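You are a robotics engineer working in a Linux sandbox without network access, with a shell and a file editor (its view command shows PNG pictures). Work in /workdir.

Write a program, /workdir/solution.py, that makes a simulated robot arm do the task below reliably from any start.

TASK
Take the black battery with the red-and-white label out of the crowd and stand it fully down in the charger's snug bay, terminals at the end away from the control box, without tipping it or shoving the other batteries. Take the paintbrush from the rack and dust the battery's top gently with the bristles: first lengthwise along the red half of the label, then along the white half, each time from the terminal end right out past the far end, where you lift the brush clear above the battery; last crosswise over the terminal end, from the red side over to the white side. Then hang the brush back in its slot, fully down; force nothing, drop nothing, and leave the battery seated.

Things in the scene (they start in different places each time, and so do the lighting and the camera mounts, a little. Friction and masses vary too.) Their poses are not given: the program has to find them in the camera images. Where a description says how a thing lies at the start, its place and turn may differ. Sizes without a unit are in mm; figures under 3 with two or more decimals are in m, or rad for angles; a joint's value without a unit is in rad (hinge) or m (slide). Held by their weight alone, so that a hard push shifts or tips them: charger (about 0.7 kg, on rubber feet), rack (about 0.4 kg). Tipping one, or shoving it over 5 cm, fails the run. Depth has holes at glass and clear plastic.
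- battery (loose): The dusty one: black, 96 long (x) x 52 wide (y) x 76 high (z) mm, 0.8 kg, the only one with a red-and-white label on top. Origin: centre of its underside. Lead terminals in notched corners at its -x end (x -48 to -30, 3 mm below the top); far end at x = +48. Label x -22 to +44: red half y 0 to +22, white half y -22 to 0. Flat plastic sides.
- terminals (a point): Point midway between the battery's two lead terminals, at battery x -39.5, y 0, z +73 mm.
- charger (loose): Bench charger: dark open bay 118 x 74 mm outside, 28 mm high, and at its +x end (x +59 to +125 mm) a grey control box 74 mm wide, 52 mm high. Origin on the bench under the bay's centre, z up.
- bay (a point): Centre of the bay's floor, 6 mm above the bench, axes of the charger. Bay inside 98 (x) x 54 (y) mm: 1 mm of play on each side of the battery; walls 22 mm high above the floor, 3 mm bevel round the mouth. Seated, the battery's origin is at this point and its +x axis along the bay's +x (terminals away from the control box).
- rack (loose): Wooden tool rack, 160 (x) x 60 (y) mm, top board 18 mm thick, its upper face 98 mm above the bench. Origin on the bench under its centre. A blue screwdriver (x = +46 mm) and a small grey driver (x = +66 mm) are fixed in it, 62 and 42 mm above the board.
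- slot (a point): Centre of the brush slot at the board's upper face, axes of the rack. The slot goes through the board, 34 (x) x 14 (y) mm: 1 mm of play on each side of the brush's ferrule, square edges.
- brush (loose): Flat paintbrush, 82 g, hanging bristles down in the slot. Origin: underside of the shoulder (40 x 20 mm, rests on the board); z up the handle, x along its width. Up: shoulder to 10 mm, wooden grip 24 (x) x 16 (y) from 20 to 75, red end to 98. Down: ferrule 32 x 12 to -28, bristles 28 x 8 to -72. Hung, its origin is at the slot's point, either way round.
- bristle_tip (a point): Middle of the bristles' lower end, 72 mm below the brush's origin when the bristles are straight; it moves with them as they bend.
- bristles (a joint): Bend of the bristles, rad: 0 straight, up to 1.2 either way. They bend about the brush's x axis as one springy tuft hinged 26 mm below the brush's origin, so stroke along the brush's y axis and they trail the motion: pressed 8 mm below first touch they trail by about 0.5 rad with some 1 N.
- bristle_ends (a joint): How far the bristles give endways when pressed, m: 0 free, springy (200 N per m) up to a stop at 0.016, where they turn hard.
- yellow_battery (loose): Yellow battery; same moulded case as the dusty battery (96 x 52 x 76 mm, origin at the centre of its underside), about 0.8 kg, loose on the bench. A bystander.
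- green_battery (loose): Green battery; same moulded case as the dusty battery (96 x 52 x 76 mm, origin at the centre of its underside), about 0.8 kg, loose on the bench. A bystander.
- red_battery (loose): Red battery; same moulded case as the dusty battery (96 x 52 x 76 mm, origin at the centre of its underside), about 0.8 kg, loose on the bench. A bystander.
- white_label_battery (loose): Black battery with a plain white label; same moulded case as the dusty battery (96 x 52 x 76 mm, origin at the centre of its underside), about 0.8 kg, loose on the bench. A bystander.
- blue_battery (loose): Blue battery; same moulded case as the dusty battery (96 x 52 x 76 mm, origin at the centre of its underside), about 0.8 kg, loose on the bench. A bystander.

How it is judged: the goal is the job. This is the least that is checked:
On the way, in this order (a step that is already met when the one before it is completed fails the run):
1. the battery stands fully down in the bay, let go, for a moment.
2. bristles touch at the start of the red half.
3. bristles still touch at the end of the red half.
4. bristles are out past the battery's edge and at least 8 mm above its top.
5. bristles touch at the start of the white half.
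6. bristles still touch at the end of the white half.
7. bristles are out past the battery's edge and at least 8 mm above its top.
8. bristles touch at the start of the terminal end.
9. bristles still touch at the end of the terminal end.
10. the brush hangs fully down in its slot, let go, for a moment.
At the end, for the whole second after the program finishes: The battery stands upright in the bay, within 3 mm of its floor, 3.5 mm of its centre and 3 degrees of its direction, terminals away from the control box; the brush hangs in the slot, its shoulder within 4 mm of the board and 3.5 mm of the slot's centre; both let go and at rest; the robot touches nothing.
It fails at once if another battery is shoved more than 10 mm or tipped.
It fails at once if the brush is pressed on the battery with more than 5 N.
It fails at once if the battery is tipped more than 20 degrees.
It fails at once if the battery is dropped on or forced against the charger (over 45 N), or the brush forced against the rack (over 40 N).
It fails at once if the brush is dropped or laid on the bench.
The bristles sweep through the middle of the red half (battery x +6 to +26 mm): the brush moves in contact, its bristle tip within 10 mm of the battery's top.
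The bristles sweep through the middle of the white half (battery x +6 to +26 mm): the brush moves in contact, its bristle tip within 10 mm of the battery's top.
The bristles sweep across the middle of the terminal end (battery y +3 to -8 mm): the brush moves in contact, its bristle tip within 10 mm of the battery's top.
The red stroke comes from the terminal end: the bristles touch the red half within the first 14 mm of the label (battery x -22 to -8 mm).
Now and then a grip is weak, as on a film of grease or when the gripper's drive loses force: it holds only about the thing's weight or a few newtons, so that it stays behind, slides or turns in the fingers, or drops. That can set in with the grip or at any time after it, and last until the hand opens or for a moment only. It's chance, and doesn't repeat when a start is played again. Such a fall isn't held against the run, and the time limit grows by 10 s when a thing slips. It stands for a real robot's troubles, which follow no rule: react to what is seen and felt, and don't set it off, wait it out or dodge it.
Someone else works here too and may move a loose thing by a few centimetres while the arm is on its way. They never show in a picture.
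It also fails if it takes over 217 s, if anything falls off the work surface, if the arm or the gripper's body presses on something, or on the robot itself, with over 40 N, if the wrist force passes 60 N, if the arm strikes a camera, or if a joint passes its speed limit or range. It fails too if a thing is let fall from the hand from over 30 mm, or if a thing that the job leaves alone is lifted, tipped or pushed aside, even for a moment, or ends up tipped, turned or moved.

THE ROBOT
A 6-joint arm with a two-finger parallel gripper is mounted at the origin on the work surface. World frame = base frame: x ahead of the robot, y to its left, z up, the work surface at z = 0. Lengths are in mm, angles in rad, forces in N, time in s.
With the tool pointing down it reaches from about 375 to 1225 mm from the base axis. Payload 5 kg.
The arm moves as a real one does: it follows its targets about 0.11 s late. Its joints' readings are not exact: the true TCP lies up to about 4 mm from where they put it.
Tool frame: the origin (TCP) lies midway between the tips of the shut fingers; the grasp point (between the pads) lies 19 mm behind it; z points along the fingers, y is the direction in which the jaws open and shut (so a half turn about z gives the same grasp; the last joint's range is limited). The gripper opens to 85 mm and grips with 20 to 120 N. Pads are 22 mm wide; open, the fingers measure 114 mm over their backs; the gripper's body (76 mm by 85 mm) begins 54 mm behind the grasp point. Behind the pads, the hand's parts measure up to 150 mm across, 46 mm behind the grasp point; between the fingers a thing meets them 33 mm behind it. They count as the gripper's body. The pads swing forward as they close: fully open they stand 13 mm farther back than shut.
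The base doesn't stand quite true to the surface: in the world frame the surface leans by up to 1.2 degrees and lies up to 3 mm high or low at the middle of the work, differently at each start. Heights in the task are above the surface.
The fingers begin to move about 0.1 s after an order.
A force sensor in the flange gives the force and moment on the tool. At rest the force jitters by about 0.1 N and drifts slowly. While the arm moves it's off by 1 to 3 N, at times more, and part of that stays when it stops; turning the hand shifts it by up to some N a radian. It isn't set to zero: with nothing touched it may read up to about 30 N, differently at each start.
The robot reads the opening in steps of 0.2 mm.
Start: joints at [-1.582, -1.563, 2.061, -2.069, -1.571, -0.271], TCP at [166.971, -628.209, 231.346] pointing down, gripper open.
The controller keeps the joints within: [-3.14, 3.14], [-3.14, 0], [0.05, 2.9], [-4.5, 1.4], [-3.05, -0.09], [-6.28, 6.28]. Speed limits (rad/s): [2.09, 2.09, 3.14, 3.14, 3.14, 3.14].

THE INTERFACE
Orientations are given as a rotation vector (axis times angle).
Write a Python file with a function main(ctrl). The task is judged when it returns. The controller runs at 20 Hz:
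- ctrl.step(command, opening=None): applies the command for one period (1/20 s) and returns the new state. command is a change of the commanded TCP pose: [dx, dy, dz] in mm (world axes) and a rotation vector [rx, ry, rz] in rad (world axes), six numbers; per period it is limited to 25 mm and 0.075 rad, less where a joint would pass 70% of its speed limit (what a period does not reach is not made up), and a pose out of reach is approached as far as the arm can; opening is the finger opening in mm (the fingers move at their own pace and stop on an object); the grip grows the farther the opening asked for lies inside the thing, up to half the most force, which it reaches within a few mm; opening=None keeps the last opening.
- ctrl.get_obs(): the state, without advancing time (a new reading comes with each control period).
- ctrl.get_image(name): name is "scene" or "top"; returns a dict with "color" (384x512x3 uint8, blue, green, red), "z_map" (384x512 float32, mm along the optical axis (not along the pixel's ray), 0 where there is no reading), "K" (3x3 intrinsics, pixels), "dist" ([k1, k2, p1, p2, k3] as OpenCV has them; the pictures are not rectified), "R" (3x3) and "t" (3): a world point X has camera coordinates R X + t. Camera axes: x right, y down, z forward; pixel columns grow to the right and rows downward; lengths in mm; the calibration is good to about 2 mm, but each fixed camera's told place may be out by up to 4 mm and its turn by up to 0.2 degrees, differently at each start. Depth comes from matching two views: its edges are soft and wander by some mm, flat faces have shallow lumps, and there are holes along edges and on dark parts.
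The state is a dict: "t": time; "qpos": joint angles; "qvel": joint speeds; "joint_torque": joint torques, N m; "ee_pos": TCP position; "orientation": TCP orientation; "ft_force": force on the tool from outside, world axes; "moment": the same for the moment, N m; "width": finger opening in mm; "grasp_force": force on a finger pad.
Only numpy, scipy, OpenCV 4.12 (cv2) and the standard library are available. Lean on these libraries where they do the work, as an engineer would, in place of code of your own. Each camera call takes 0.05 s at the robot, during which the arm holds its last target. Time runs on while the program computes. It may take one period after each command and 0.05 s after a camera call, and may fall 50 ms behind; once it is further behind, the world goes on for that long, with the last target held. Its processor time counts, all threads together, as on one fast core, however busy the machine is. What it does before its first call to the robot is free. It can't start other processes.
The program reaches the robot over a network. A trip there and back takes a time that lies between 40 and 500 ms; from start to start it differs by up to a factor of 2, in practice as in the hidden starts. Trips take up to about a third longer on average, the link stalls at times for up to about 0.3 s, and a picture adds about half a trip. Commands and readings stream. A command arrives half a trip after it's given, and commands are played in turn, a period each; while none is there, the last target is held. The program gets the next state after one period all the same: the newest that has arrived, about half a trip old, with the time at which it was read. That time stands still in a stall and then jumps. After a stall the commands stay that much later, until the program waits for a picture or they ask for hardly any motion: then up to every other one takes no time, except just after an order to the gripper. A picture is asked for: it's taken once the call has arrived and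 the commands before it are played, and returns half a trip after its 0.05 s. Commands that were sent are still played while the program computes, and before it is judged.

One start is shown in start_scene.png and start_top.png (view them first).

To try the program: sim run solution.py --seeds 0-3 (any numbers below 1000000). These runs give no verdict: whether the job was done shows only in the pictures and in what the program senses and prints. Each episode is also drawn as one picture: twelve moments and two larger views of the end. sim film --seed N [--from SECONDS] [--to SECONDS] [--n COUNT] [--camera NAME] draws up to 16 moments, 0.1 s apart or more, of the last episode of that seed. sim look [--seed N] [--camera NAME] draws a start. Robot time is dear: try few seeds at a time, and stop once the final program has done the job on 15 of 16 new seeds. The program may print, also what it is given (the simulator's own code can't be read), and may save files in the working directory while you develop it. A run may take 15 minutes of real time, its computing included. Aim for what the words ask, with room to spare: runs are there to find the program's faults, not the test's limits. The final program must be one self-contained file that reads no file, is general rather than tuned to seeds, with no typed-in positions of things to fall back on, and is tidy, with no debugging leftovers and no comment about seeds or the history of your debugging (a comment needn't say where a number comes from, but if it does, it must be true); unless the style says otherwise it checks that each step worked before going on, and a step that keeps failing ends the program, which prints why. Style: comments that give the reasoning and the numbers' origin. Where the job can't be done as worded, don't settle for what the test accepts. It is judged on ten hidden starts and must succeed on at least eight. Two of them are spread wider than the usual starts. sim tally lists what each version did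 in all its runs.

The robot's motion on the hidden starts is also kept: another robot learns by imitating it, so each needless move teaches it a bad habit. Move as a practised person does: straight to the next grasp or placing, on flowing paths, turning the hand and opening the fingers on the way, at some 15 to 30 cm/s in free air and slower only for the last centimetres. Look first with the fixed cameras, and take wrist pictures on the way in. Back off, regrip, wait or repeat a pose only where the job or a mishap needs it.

View /workdir/start_scene.png

View /workdir/start_top.png

```bash
cd /workdir; ls -la; sim --help; sim run --help; sim look --help; sim film --help; python3 -V; nproc; python3 -c "import matplotlib; print('mpl')"
```

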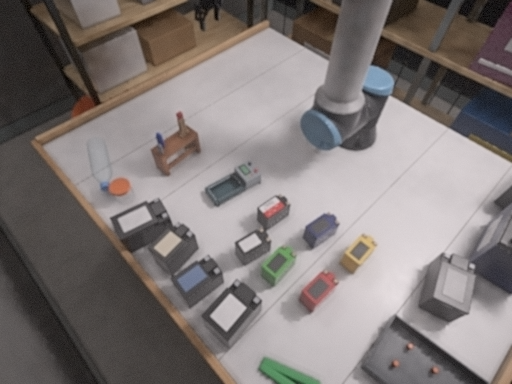

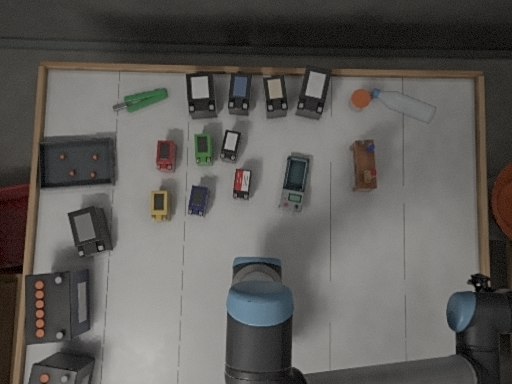

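```text
total 548
drwxr-xr-x  3 agent agent   4096 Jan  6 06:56 .
drwxr-xr-x 23 root  root    4096 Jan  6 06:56 ..
drwxr-xr-x  2 agent agent   4096 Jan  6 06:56 pics
-rw-r--r--  1 agent agent 277965 Jan  1  1970 start_scene.png
-rw-r--r--  1 agent agent 266555 Jan  1  1970 start_top.png
usage: sim [-h] {run,look,film,tally} ...

positional arguments:
  {run,look,film,tally}

options:
  -h, --help            show this help message and exit
usage: sim run [-h] [--seeds SEEDS] [--film] program

positional arguments:
  program

options:
  -h, --help     show this help message and exit
  --seeds SEEDS
  --film
usage: sim look [-h] [--seed SEED] [--camera CAMERA]

options:
  -h, --help       show this help message and exit
  --seed SEED
  --camera CAMERA
usage: sim film [-h] [--seed SEED] [--from START] [--to STOP] [--n N]
                [--camera CAMERA]

options:
  -h, --help       show this help message and exit
  --seed SEED
  --from START
  --to STOP
  --n N
  --camera CAMERA
Python 3.13.15
4
Traceback (most recent call last):
  File "<string>", line 1, in <module>
    import matplotlib; print('mpl')
    ^^^^^^^^^^^^^^^^^
ModuleNotFoundError: No module named 'matplotlib'
```

```bash
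cd /workdir; mkdir -p dev data; cat > dev/cap.py <<'E'
import numpy as np, pickle, time, os
def main(ctrl):
    o=ctrl.get_obs(); print(o)
    d={'obs':o,'scene':[],'top':[]}
    for i in range(3):
        for n in ('scene','top'):
            d[n].append(ctrl.get_image(n)); print(n, ctrl.get_obs()['t'])
    k=len(os.listdir('/workdir/data'))
    pickle.dump(d,open('/workdir/data/cap_%d.pkl'%int(time.time()*1000),'wb'))
    for n in ('scene','top'):
        print({k:v for k,v in d[n][0].items() if k not in('color','z_map')})
E
sim run dev/cap.py --seeds 0; ls data pics
```

```text
seed 0: ran (3.21 s)
  peaks (forces smoothed over 0.04 s; joint_speed as a share of its limit): {'wrist_N': 0.04, 'joint_speed': 0.0}
  printed:
    {'t': 0.0, 'qpos': array([-1.58200191, -1.56330092,  2.06120359, -2.06879941, -1.57079942,
           -0.27100514]), 'qvel': array([ 0.00163424, -0.00111866, -0.00377693, -0.00116608, -0.00324339,
           -0.00015408]), 'joint_torque': array([-3.18506986e-01, -4.12904041e+01, -4.16234288e+01, -4.15464303e+00,
            2.32000402e-03,  9.09446472e-03]), 'ee_pos': array([ 166.97031125, -628.20684541,  231.34442591]), 'orientation': array([ 2.49041434e+00, -1.91492159e+00,  9.08555585e-05]), 'ft_force': array([  6.55478923,  12.33183172, -20.63881891]), 'moment': array([ 0.42178925, -0.02315223,  0.12073131]), 'grasp_force': 0.0, 'width': 85.47}
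    scene 0.2333
    top 0.5417
    scene 0.8417
    top 1.2
    scene 1.5
    top 1.8167
    {'K': array([[332.41918206,   0.        , 254.60442406],
           [  0.        , 332.41918206, 194.18474675],
           [  0.        ,   0.        ,   1.        ]]), 'dist': array([0.02161845, 0.        , 0.        , 0.        , 0.        ]), 'R': array([[-0.69167443,  0.72206233,  0.01457657],
           [ 0.60017857,  0.5859124 , -0.54451111],
           [-0.40171155, -0.36787586, -0.83862696]]), 't': array([ 348.06693406, -240.92560348, 1314.55720226])}
    {'K': array([[480.55891684,   0.        , 258.51035317],
           [  0.        , 480.55891684, 189.12878487],
           [  0.        ,   0.        ,   1.        ]]), 'dist': array([0.04851082, 0.        , 0.        , 0.        , 0.        ]), 'R': array([[-0.00590864, -0.99993221, -0.01003323],
           [-0.99081396,  0.00720974, -0.13503972],
           [ 0.1351029 ,  0.00914316, -0.99078939]]), 't': array([ -27.59186372,  508.9713762 , 1567.7574753 ])}
1 run
data:
cap_1799218612670.pkl

pics:
```

```bash
cd /workdir; sed -i 's/print(o)//; s/; print(n, ctrl.get_obs().*//; s/^        print({k.*/        pass/' dev/cap.py; sim run dev/cap.py --seeds 1-11; ls data pics; sim look --seed 1; sim look --seed 1 --camera foo
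```

```text
seed 1: ran (3.58 s)
  peaks (forces smoothed over 0.04 s; joint_speed as a share of its limit): {'wrist_N': 0.03, 'joint_speed': 0.0}
seed 2: ran (3.03 s)
  peaks (forces smoothed over 0.04 s; joint_speed as a share of its limit): {'wrist_N': 0.04, 'joint_speed': 0.0}
seed 3: ran (3.06 s)
  peaks (forces smoothed over 0.04 s; joint_speed as a share of its limit): {'wrist_N': 0.03, 'joint_speed': 0.0}
seed 4: ran (2.93 s)
  peaks (forces smoothed over 0.04 s; joint_speed as a share of its limit): {'wrist_N': 0.03, 'joint_speed': 0.0}
seed 5: ran (3.0 s)
  peaks (forces smoothed over 0.04 s; joint_speed as a share of its limit): {'wrist_N': 0.03, 'joint_speed': 0.0}
seed 6: ran (2.97 s)
  peaks (forces smoothed over 0.04 s; joint_speed as a share of its limit): {'wrist_N': 0.03, 'joint_speed': 0.0}
seed 7: ran (3.0 s)
  peaks (forces smoothed over 0.04 s; joint_speed as a share of its limit): {'wrist_N': 0.04, 'joint_speed': 0.0}
seed 8: ran (3.37 s)
  peaks (forces smoothed over 0.04 s; joint_speed as a share of its limit): {'wrist_N': 0.03, 'joint_speed': 0.0}
seed 9: ran (3.2 s)
  peaks (forces smoothed over 0.04 s; joint_speed as a share of its limit): {'wrist_N': 0.03, 'joint_speed': 0.0}
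seed 10: ran (3.5 s)
  peaks (forces smoothed over 0.04 s; joint_speed as a share of its limit): {'wrist_N': 0.03, 'joint_speed': 0.0}
seed 11: ran (2.77 s)
  peaks (forces smoothed over 0.04 s; joint_speed as a share of its limit): {'wrist_N': 0.03, 'joint_speed': 0.0}
11 run
data:
cap_1799218612670.pkl
cap_1799218627337.pkl
cap_1799218627383.pkl
cap_1799218627453.pkl
cap_1799218627953.pkl
cap_1799218636211.pkl
cap_1799218636404.pkl
cap_1799218636445.pkl
cap_1799218638077.pkl
cap_1799218643546.pkl
cap_1799218644359.pkl
cap_1799218645014.pkl

pics:
picture: /workdir/pics/look_1.png
refused: cameras: scene, top
```

```bash
cd /workdir; cat > dev/v.py <<'E'
import pickle,glob,cv2,numpy as np
fs=sorted(glob.glob('data/cap*'))
D=[pickle.load(open(f,'rb')) for f in fs]
for n in('top','scene'):
    ims=[d[n][0]['color'] for d in D]
    cv2.imwrite(f'pics/all_{n}.png',np.vstack([np.hstack(ims[i:i+3]) for i in range(0,12,3)]))
d=D[0]
for n,(x0,y0) in(('top',(140,100)),('scene',(140,100))):
    c=d[n][0]['color'];z=d[n][0]['z_map']
    cr=lambda a:cv2.resize(a[y0:y0+(130 if n=='top' else 220),x0:x0+250],None,fx=6 if n=='top' else 4,fy=6 if n=='top' else 4,interpolation=cv2.INTER_NEAREST)
    im=d[n][0]; K=im['K']
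    u,v=np.meshgrid(np.arange(512),np.arange(384))
    p=cv2.undistortPoints(np.stack([u,v],-1).reshape(-1,1,2).astype(float),K,im['dist']).reshape(384,512,2)
    P=(np.dstack([p,np.ones_like(z)])*z[...,None]-im['t'])@im['R']
    h=cv2.applyColorMap(np.clip((P[...,2]+20)*1.8,0,255).astype(np.uint8),cv2.COLORMAP_TURBO);h[z==0]=0
    cv2.imwrite(f'pics/z_{n}.png',np.vstack([cr(c),cr(h)]))
    print(n,np.std(d[n][0]['z_map'][250:280,330:380]-d[n][1]['z_map'][250:280,330:380]),np.std(d[n][0]['color'].astype(float)-d[n][1]['color']))
E
python3 dev/v.py
```

View /workdir/pics/all_top.png

View /workdir/pics/all_scene.png

View /workdir/pics/z_top.png

View /workdir/pics/z_scene.png

View /workdir/pics/look_1.png

```text
top 143.0636 3.054248671313383
scene 152.93947 3.075537749117059
```

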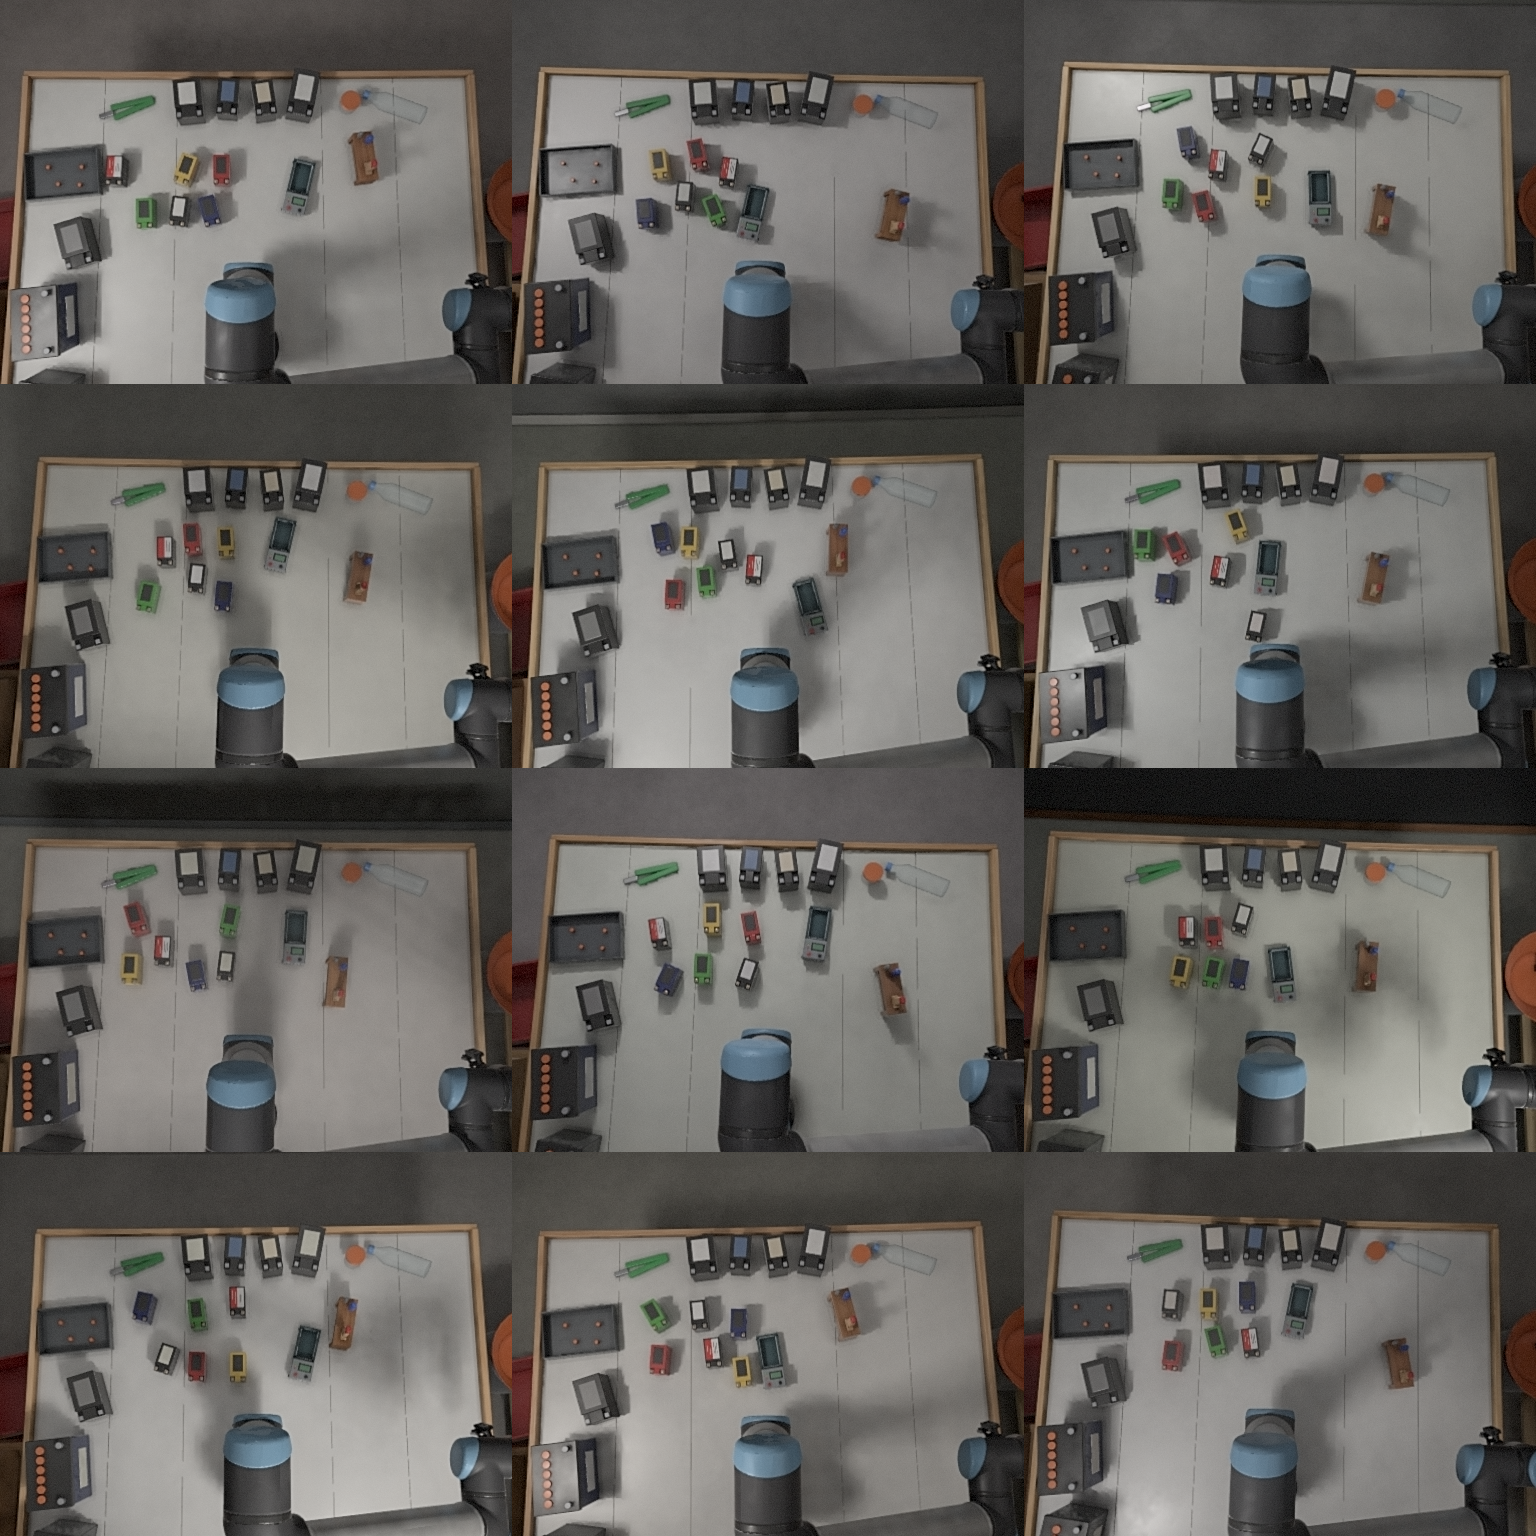

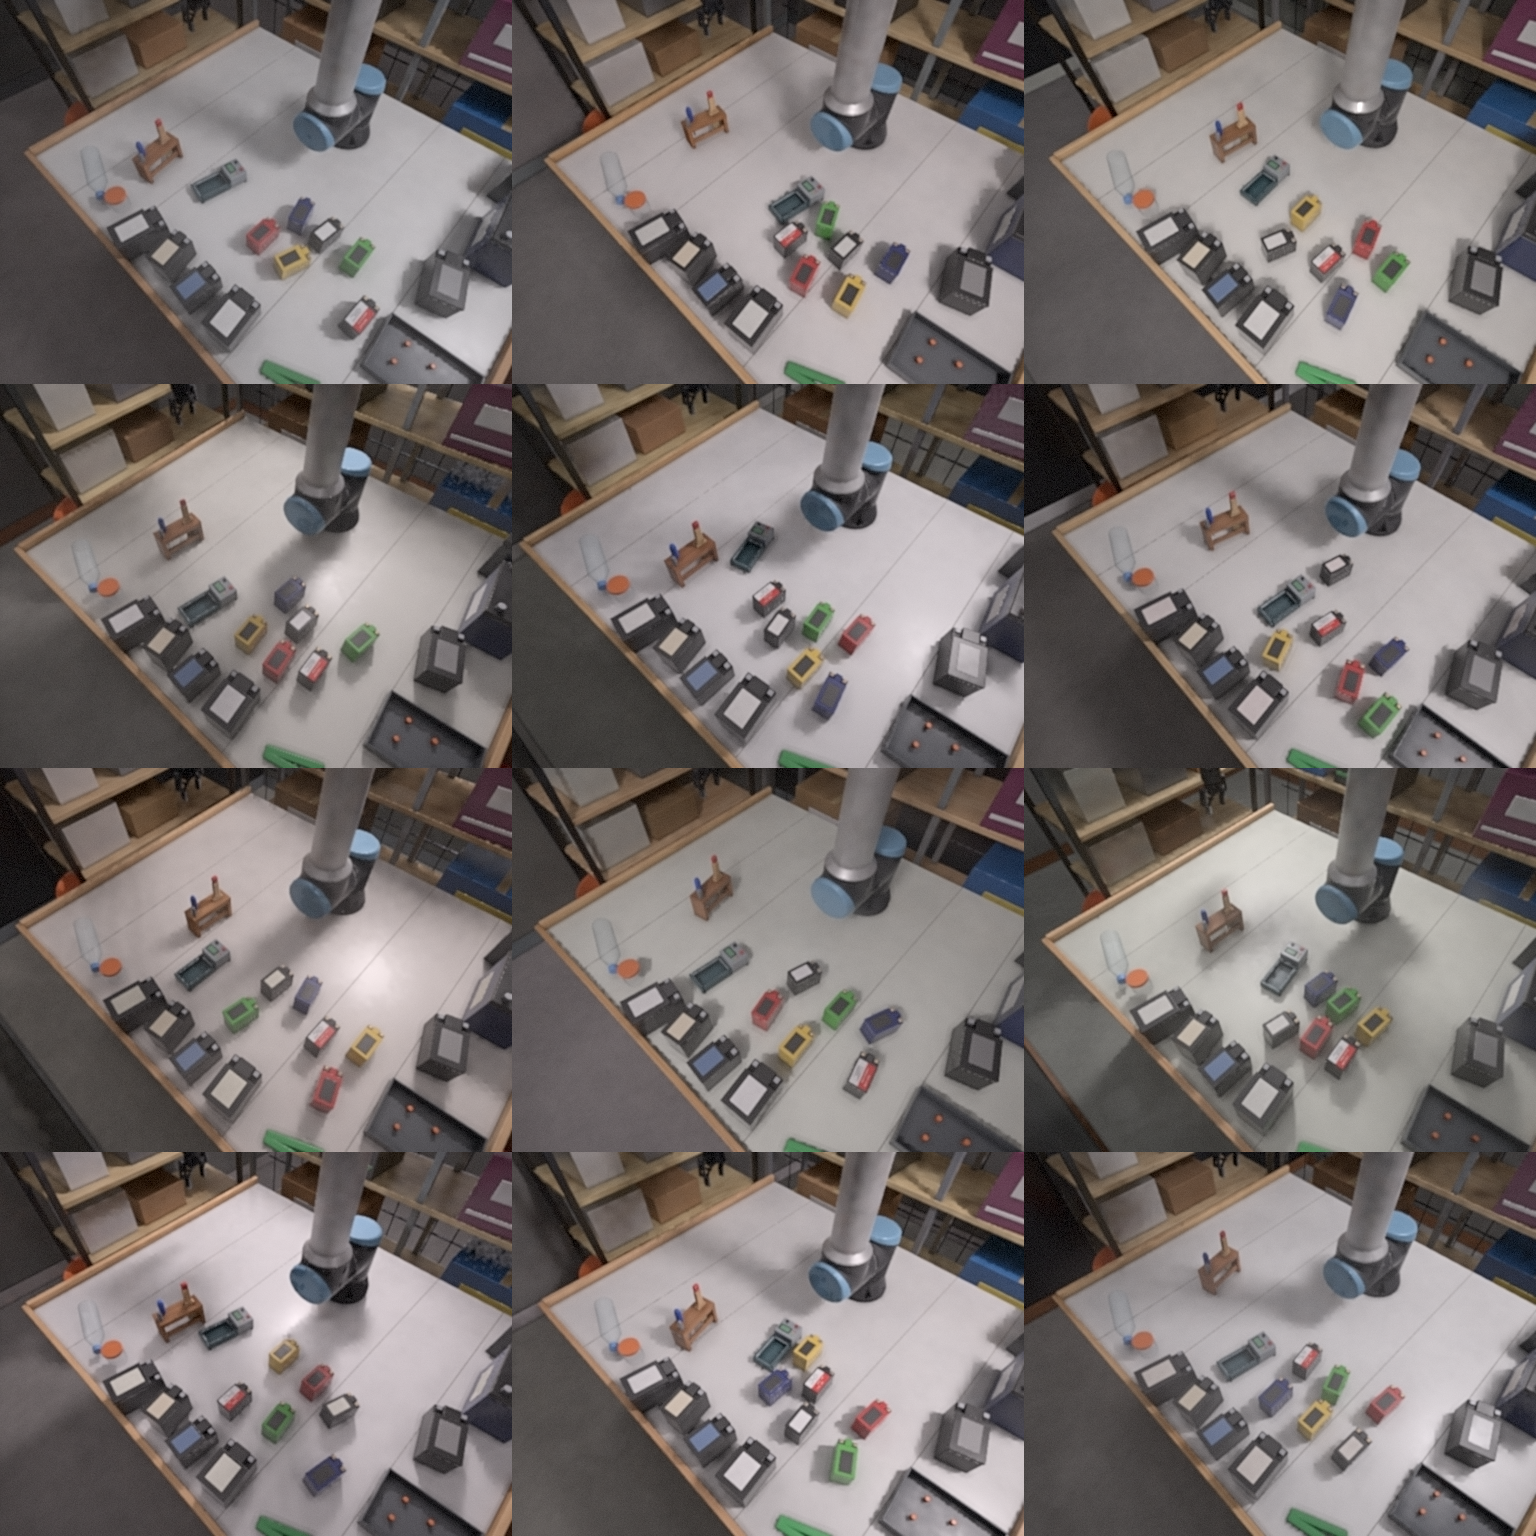

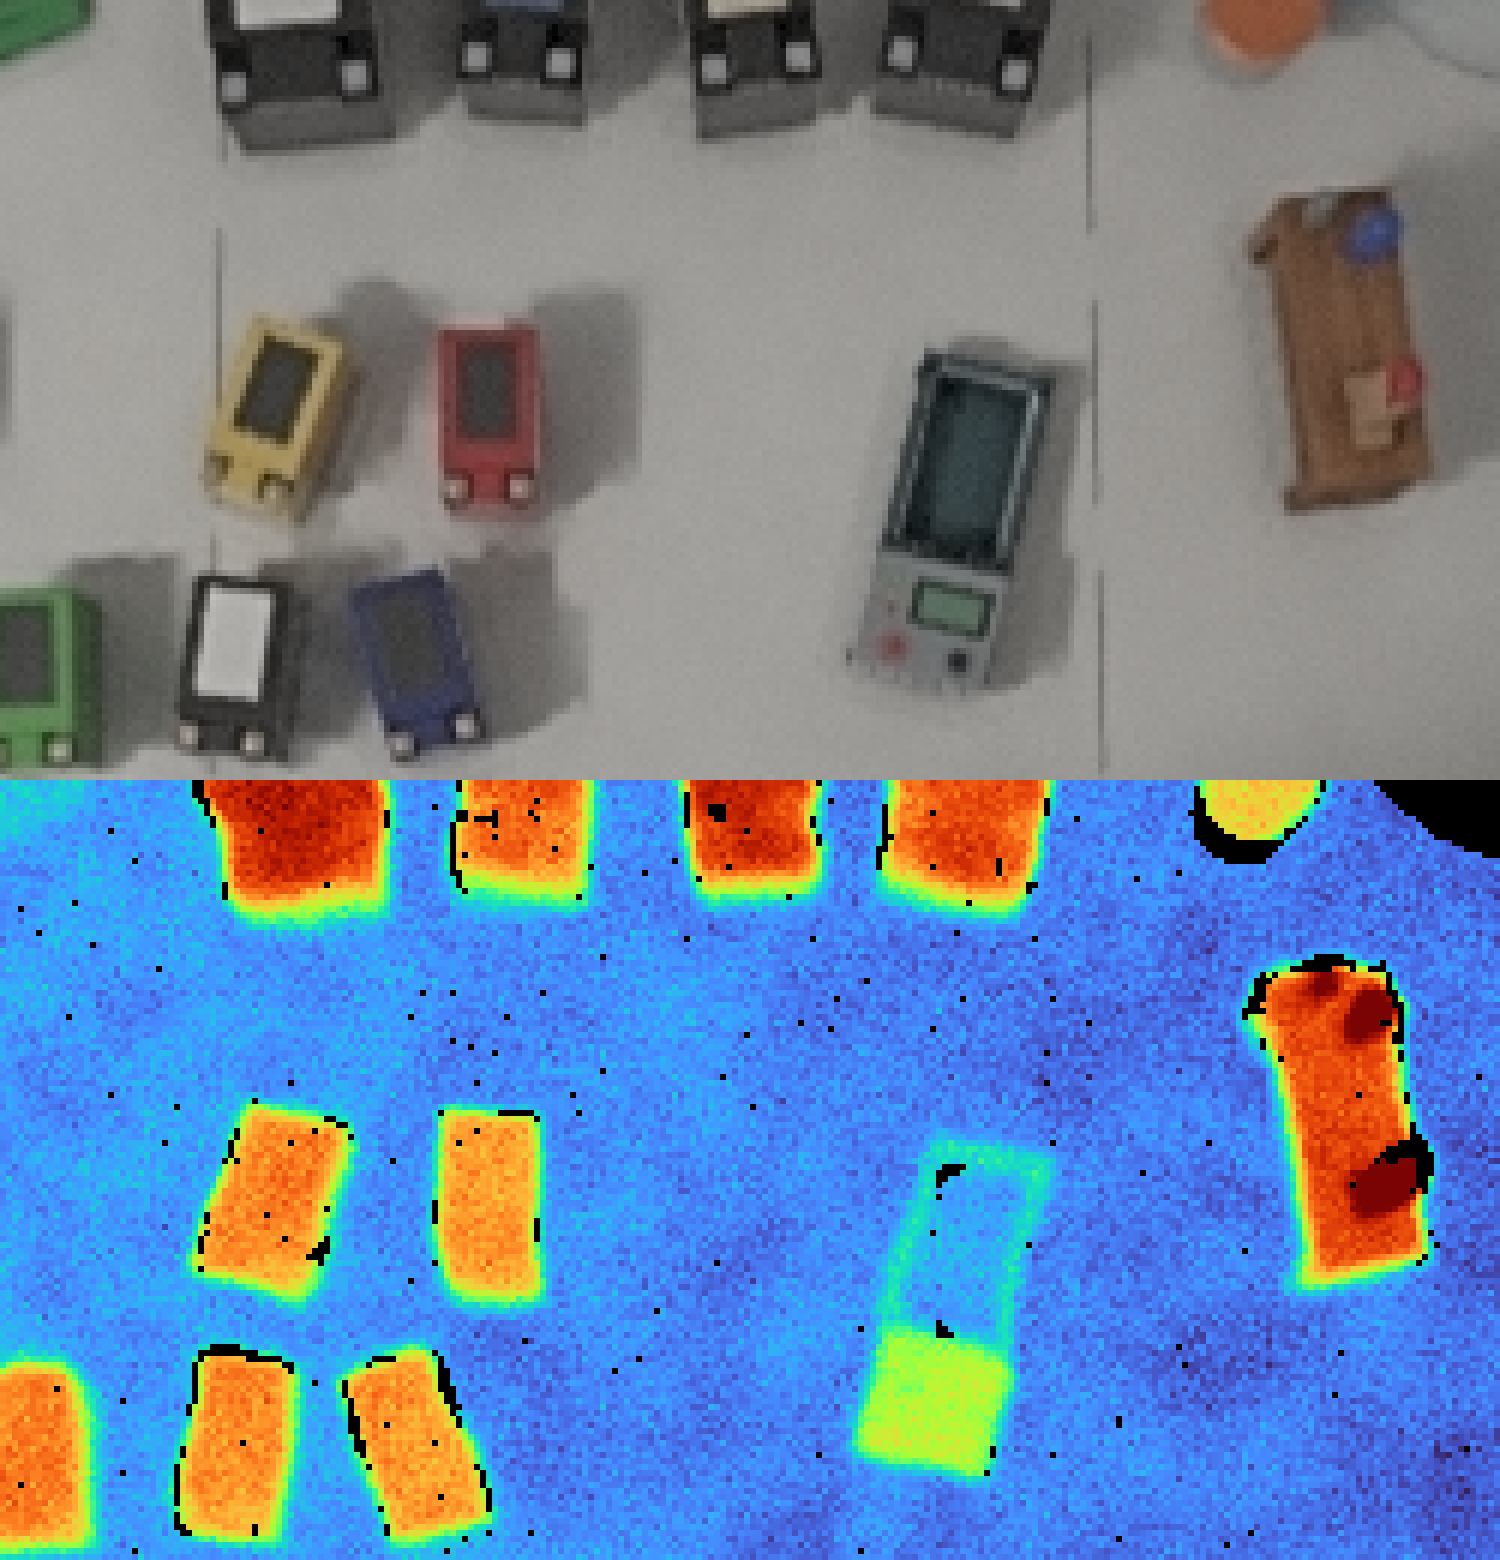

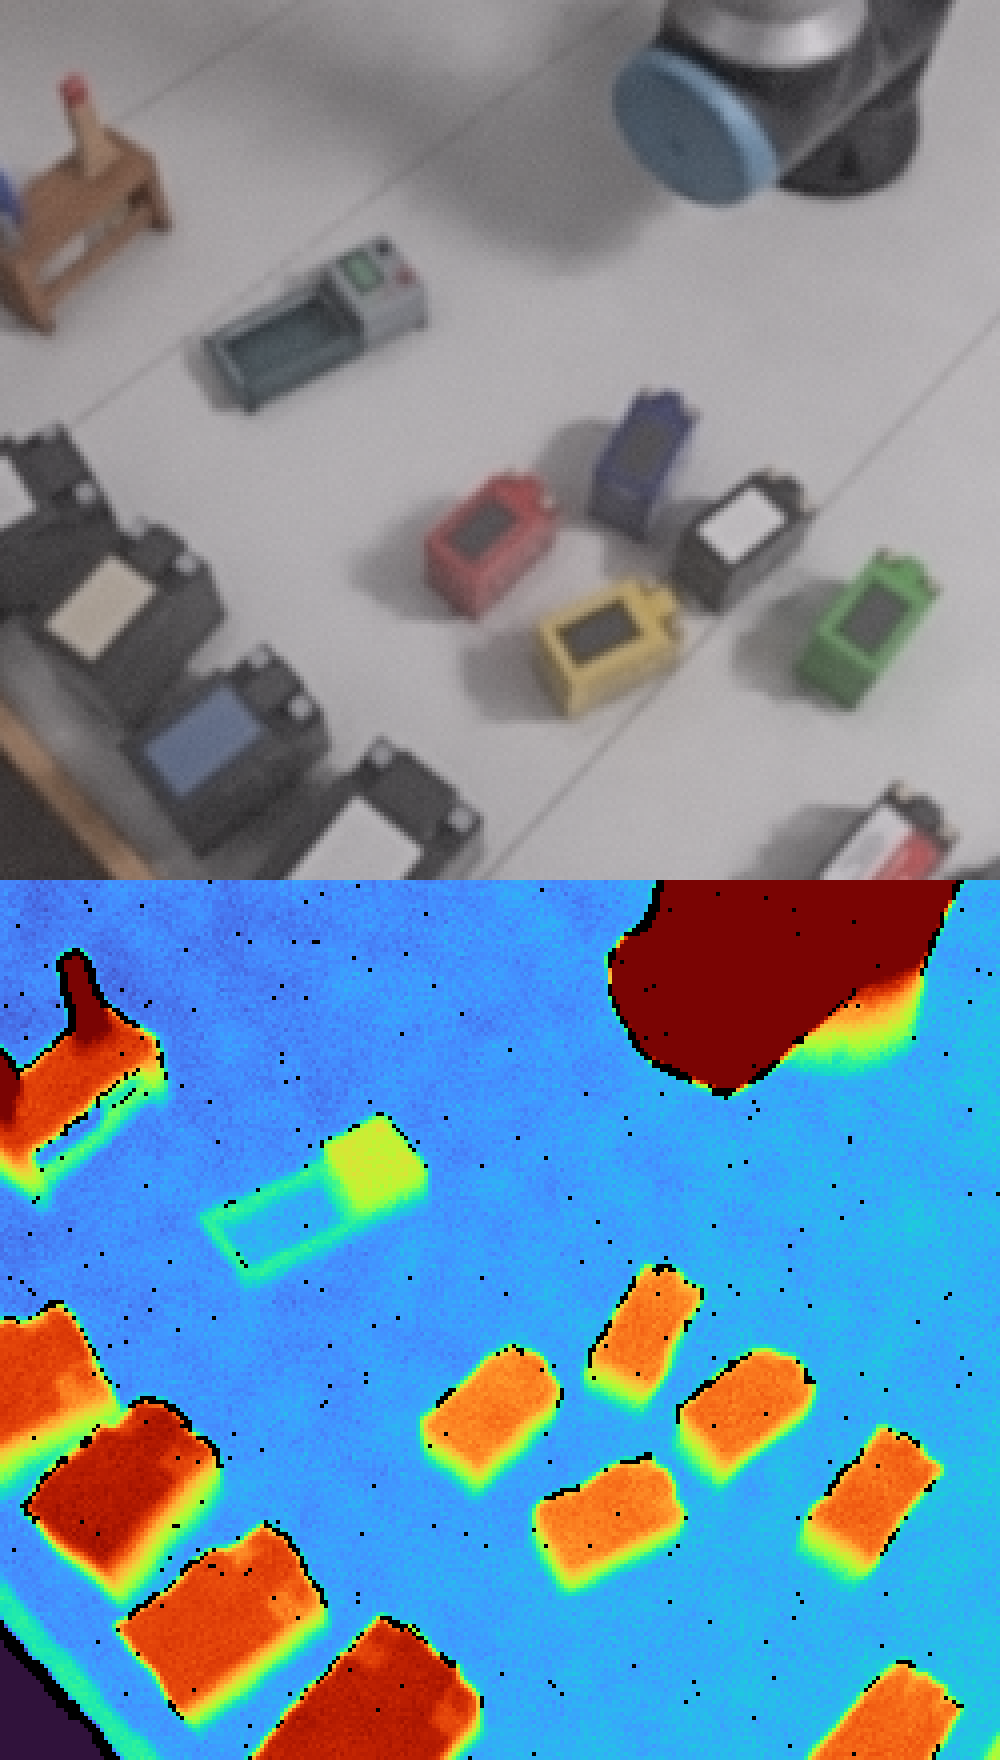

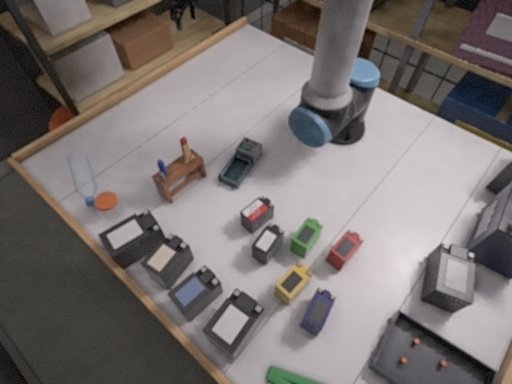

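```bash
cd /workdir; cat > dev/v2.py <<'E'
import pickle,glob,cv2,numpy as np
fs=sorted(glob.glob('data/cap*'))
D=[pickle.load(open(f,'rb')) for f in fs]
def cloud(im):
    u,v=np.meshgrid(np.arange(512),np.arange(384))
    p=cv2.undistortPoints(np.stack([u,v],-1).reshape(-1,1,2).astype(float),im['K'],im['dist']).reshape(384,512,2)
    z=im['z_map'];return (np.dstack([p,np.ones_like(z)])*z[...,None]-im['t'])@im['R']
for d in D:
  for n in('top','scene'):
    P=cloud(d[n][0]); m=(P[...,0]>350)&(P[...,0]<950)&(abs(P[...,1])<500)&(abs(P[...,2])<25)
    Q=P[m];A=np.c_[Q[:,0]-650,Q[:,1],np.ones(len(Q))];k=np.ones(len(Q),bool)
    for i in range(5):
        c=np.linalg.lstsq(A[k],Q[k,2],rcond=None)[0];r=Q[:,2]-A@c;k=abs(r)<2.5*r[k].std()
    dz=d[n][0]['z_map']-d[n][1]['z_map'];ok=m&(d[n][1]['z_map']>0)
    print(n,np.round(np.degrees(c[:2]),2),round(c[2],1),r[k].std().round(2),dz[ok].std().round(2),np.round(-d[n][0]['R'].T@d[n][0]['t']),end=' | ')
  print()
def crop(i,n,u,v,w=40):
    c=np.mean([x['color'] for x in D[i][n]],0)
    c=np.clip(c*1.3,0,255).astype(np.uint8)
    return cv2.resize(c[v-w:v+w,u-w:u+w],(480,480),interpolation=cv2.INTER_CUBIC)
rows=[[crop(0,'scene',158,150),crop(7,'scene',200,120),crop(9,'scene',178,160)],[crop(2,'scene',240,180),crop(7,'scene',210,198),crop(2,'top',297,198)],[crop(2,'scene',302,260,25),crop(2,'top',194,163,25),crop(4,'top',326,165)]]
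cv2.imwrite('pics/z.png',np.vstack([np.hstack(r) for r in rows]))
E
python3 dev/v2.py
```

View /workdir/pics/z.png

```text
top [0.14 0.78] 5.4 4.61 6.15 [ 292.  -46. 1622.] | scene [-0.16  0.81] 9.1 2.07 3.17 [913. 373. 966.] | 
top [0.52 0.81] 5.3 4.67 6.31 [ 281.  -23. 1644.] | scene [0.23 1.1 ] -5.7 2.1 3.52 [930. 376. 953.] | 
top [1.22 0.23] 0.9 4.72 6.28 [ 267.  -26. 1640.] | scene [1.18 0.3 ] -1.8 2.06 3.44 [913. 367. 956.] | 
top [-0.52 -0.17] -1.4 4.81 6.39 [ 297.  -25. 1652.] | scene [-0.72 -0.08] 3.5 2.05 3.33 [940. 402. 942.] | 
top [-0.94  0.16] -5.4 4.65 6.35 [ 304.  -16. 1645.] | scene [-0.87  0.09] -7.1 1.97 3.45 [930. 363. 915.] | 
top [0.2 1.1] -1.3 4.72 6.49 [ 286.  -33. 1632.] | scene [-0.08  0.99] 3.4 2.08 3.36 [919. 354. 951.] | 
top [-0.61  0.07] -5.8 4.69 6.32 [ 337.  -37. 1639.] | scene [-0.75  0.23] 3.6 2.09 3.38 [928. 373. 950.] | 
top [0.84 0.92] 4.6 4.58 6.36 [ 259.  -52. 1624.] | scene [0.44 1.01] 3.8 1.96 3.18 [899. 350. 933.] | 
top [-0.42 -0.  ] 0.0 4.67 6.5 [ 319.   -5. 1637.] | scene [-0.28 -0.2 ] -3.9 2.05 3.48 [952. 384. 917.] | 
top [ 0.52 -0.38] 1.9 4.79 6.45 [ 271.  -14. 1647.] | scene [ 0.4  -0.37] -3.5 2.15 3.56 [901. 406. 943.] | 
top [-0.65 -0.33] -4.8 4.77 6.44 [ 307.   -7. 1647.] | scene [-0.64 -0.16] -1.6 2.03 3.44 [934. 397. 923.] | 
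top [-0.65  0.61] 1.6 4.63 6.37 [ 335.  -38. 1655.] | scene [-0.57  0.54] 0.4 2.07 3.27 [929. 380. 943.] |
```

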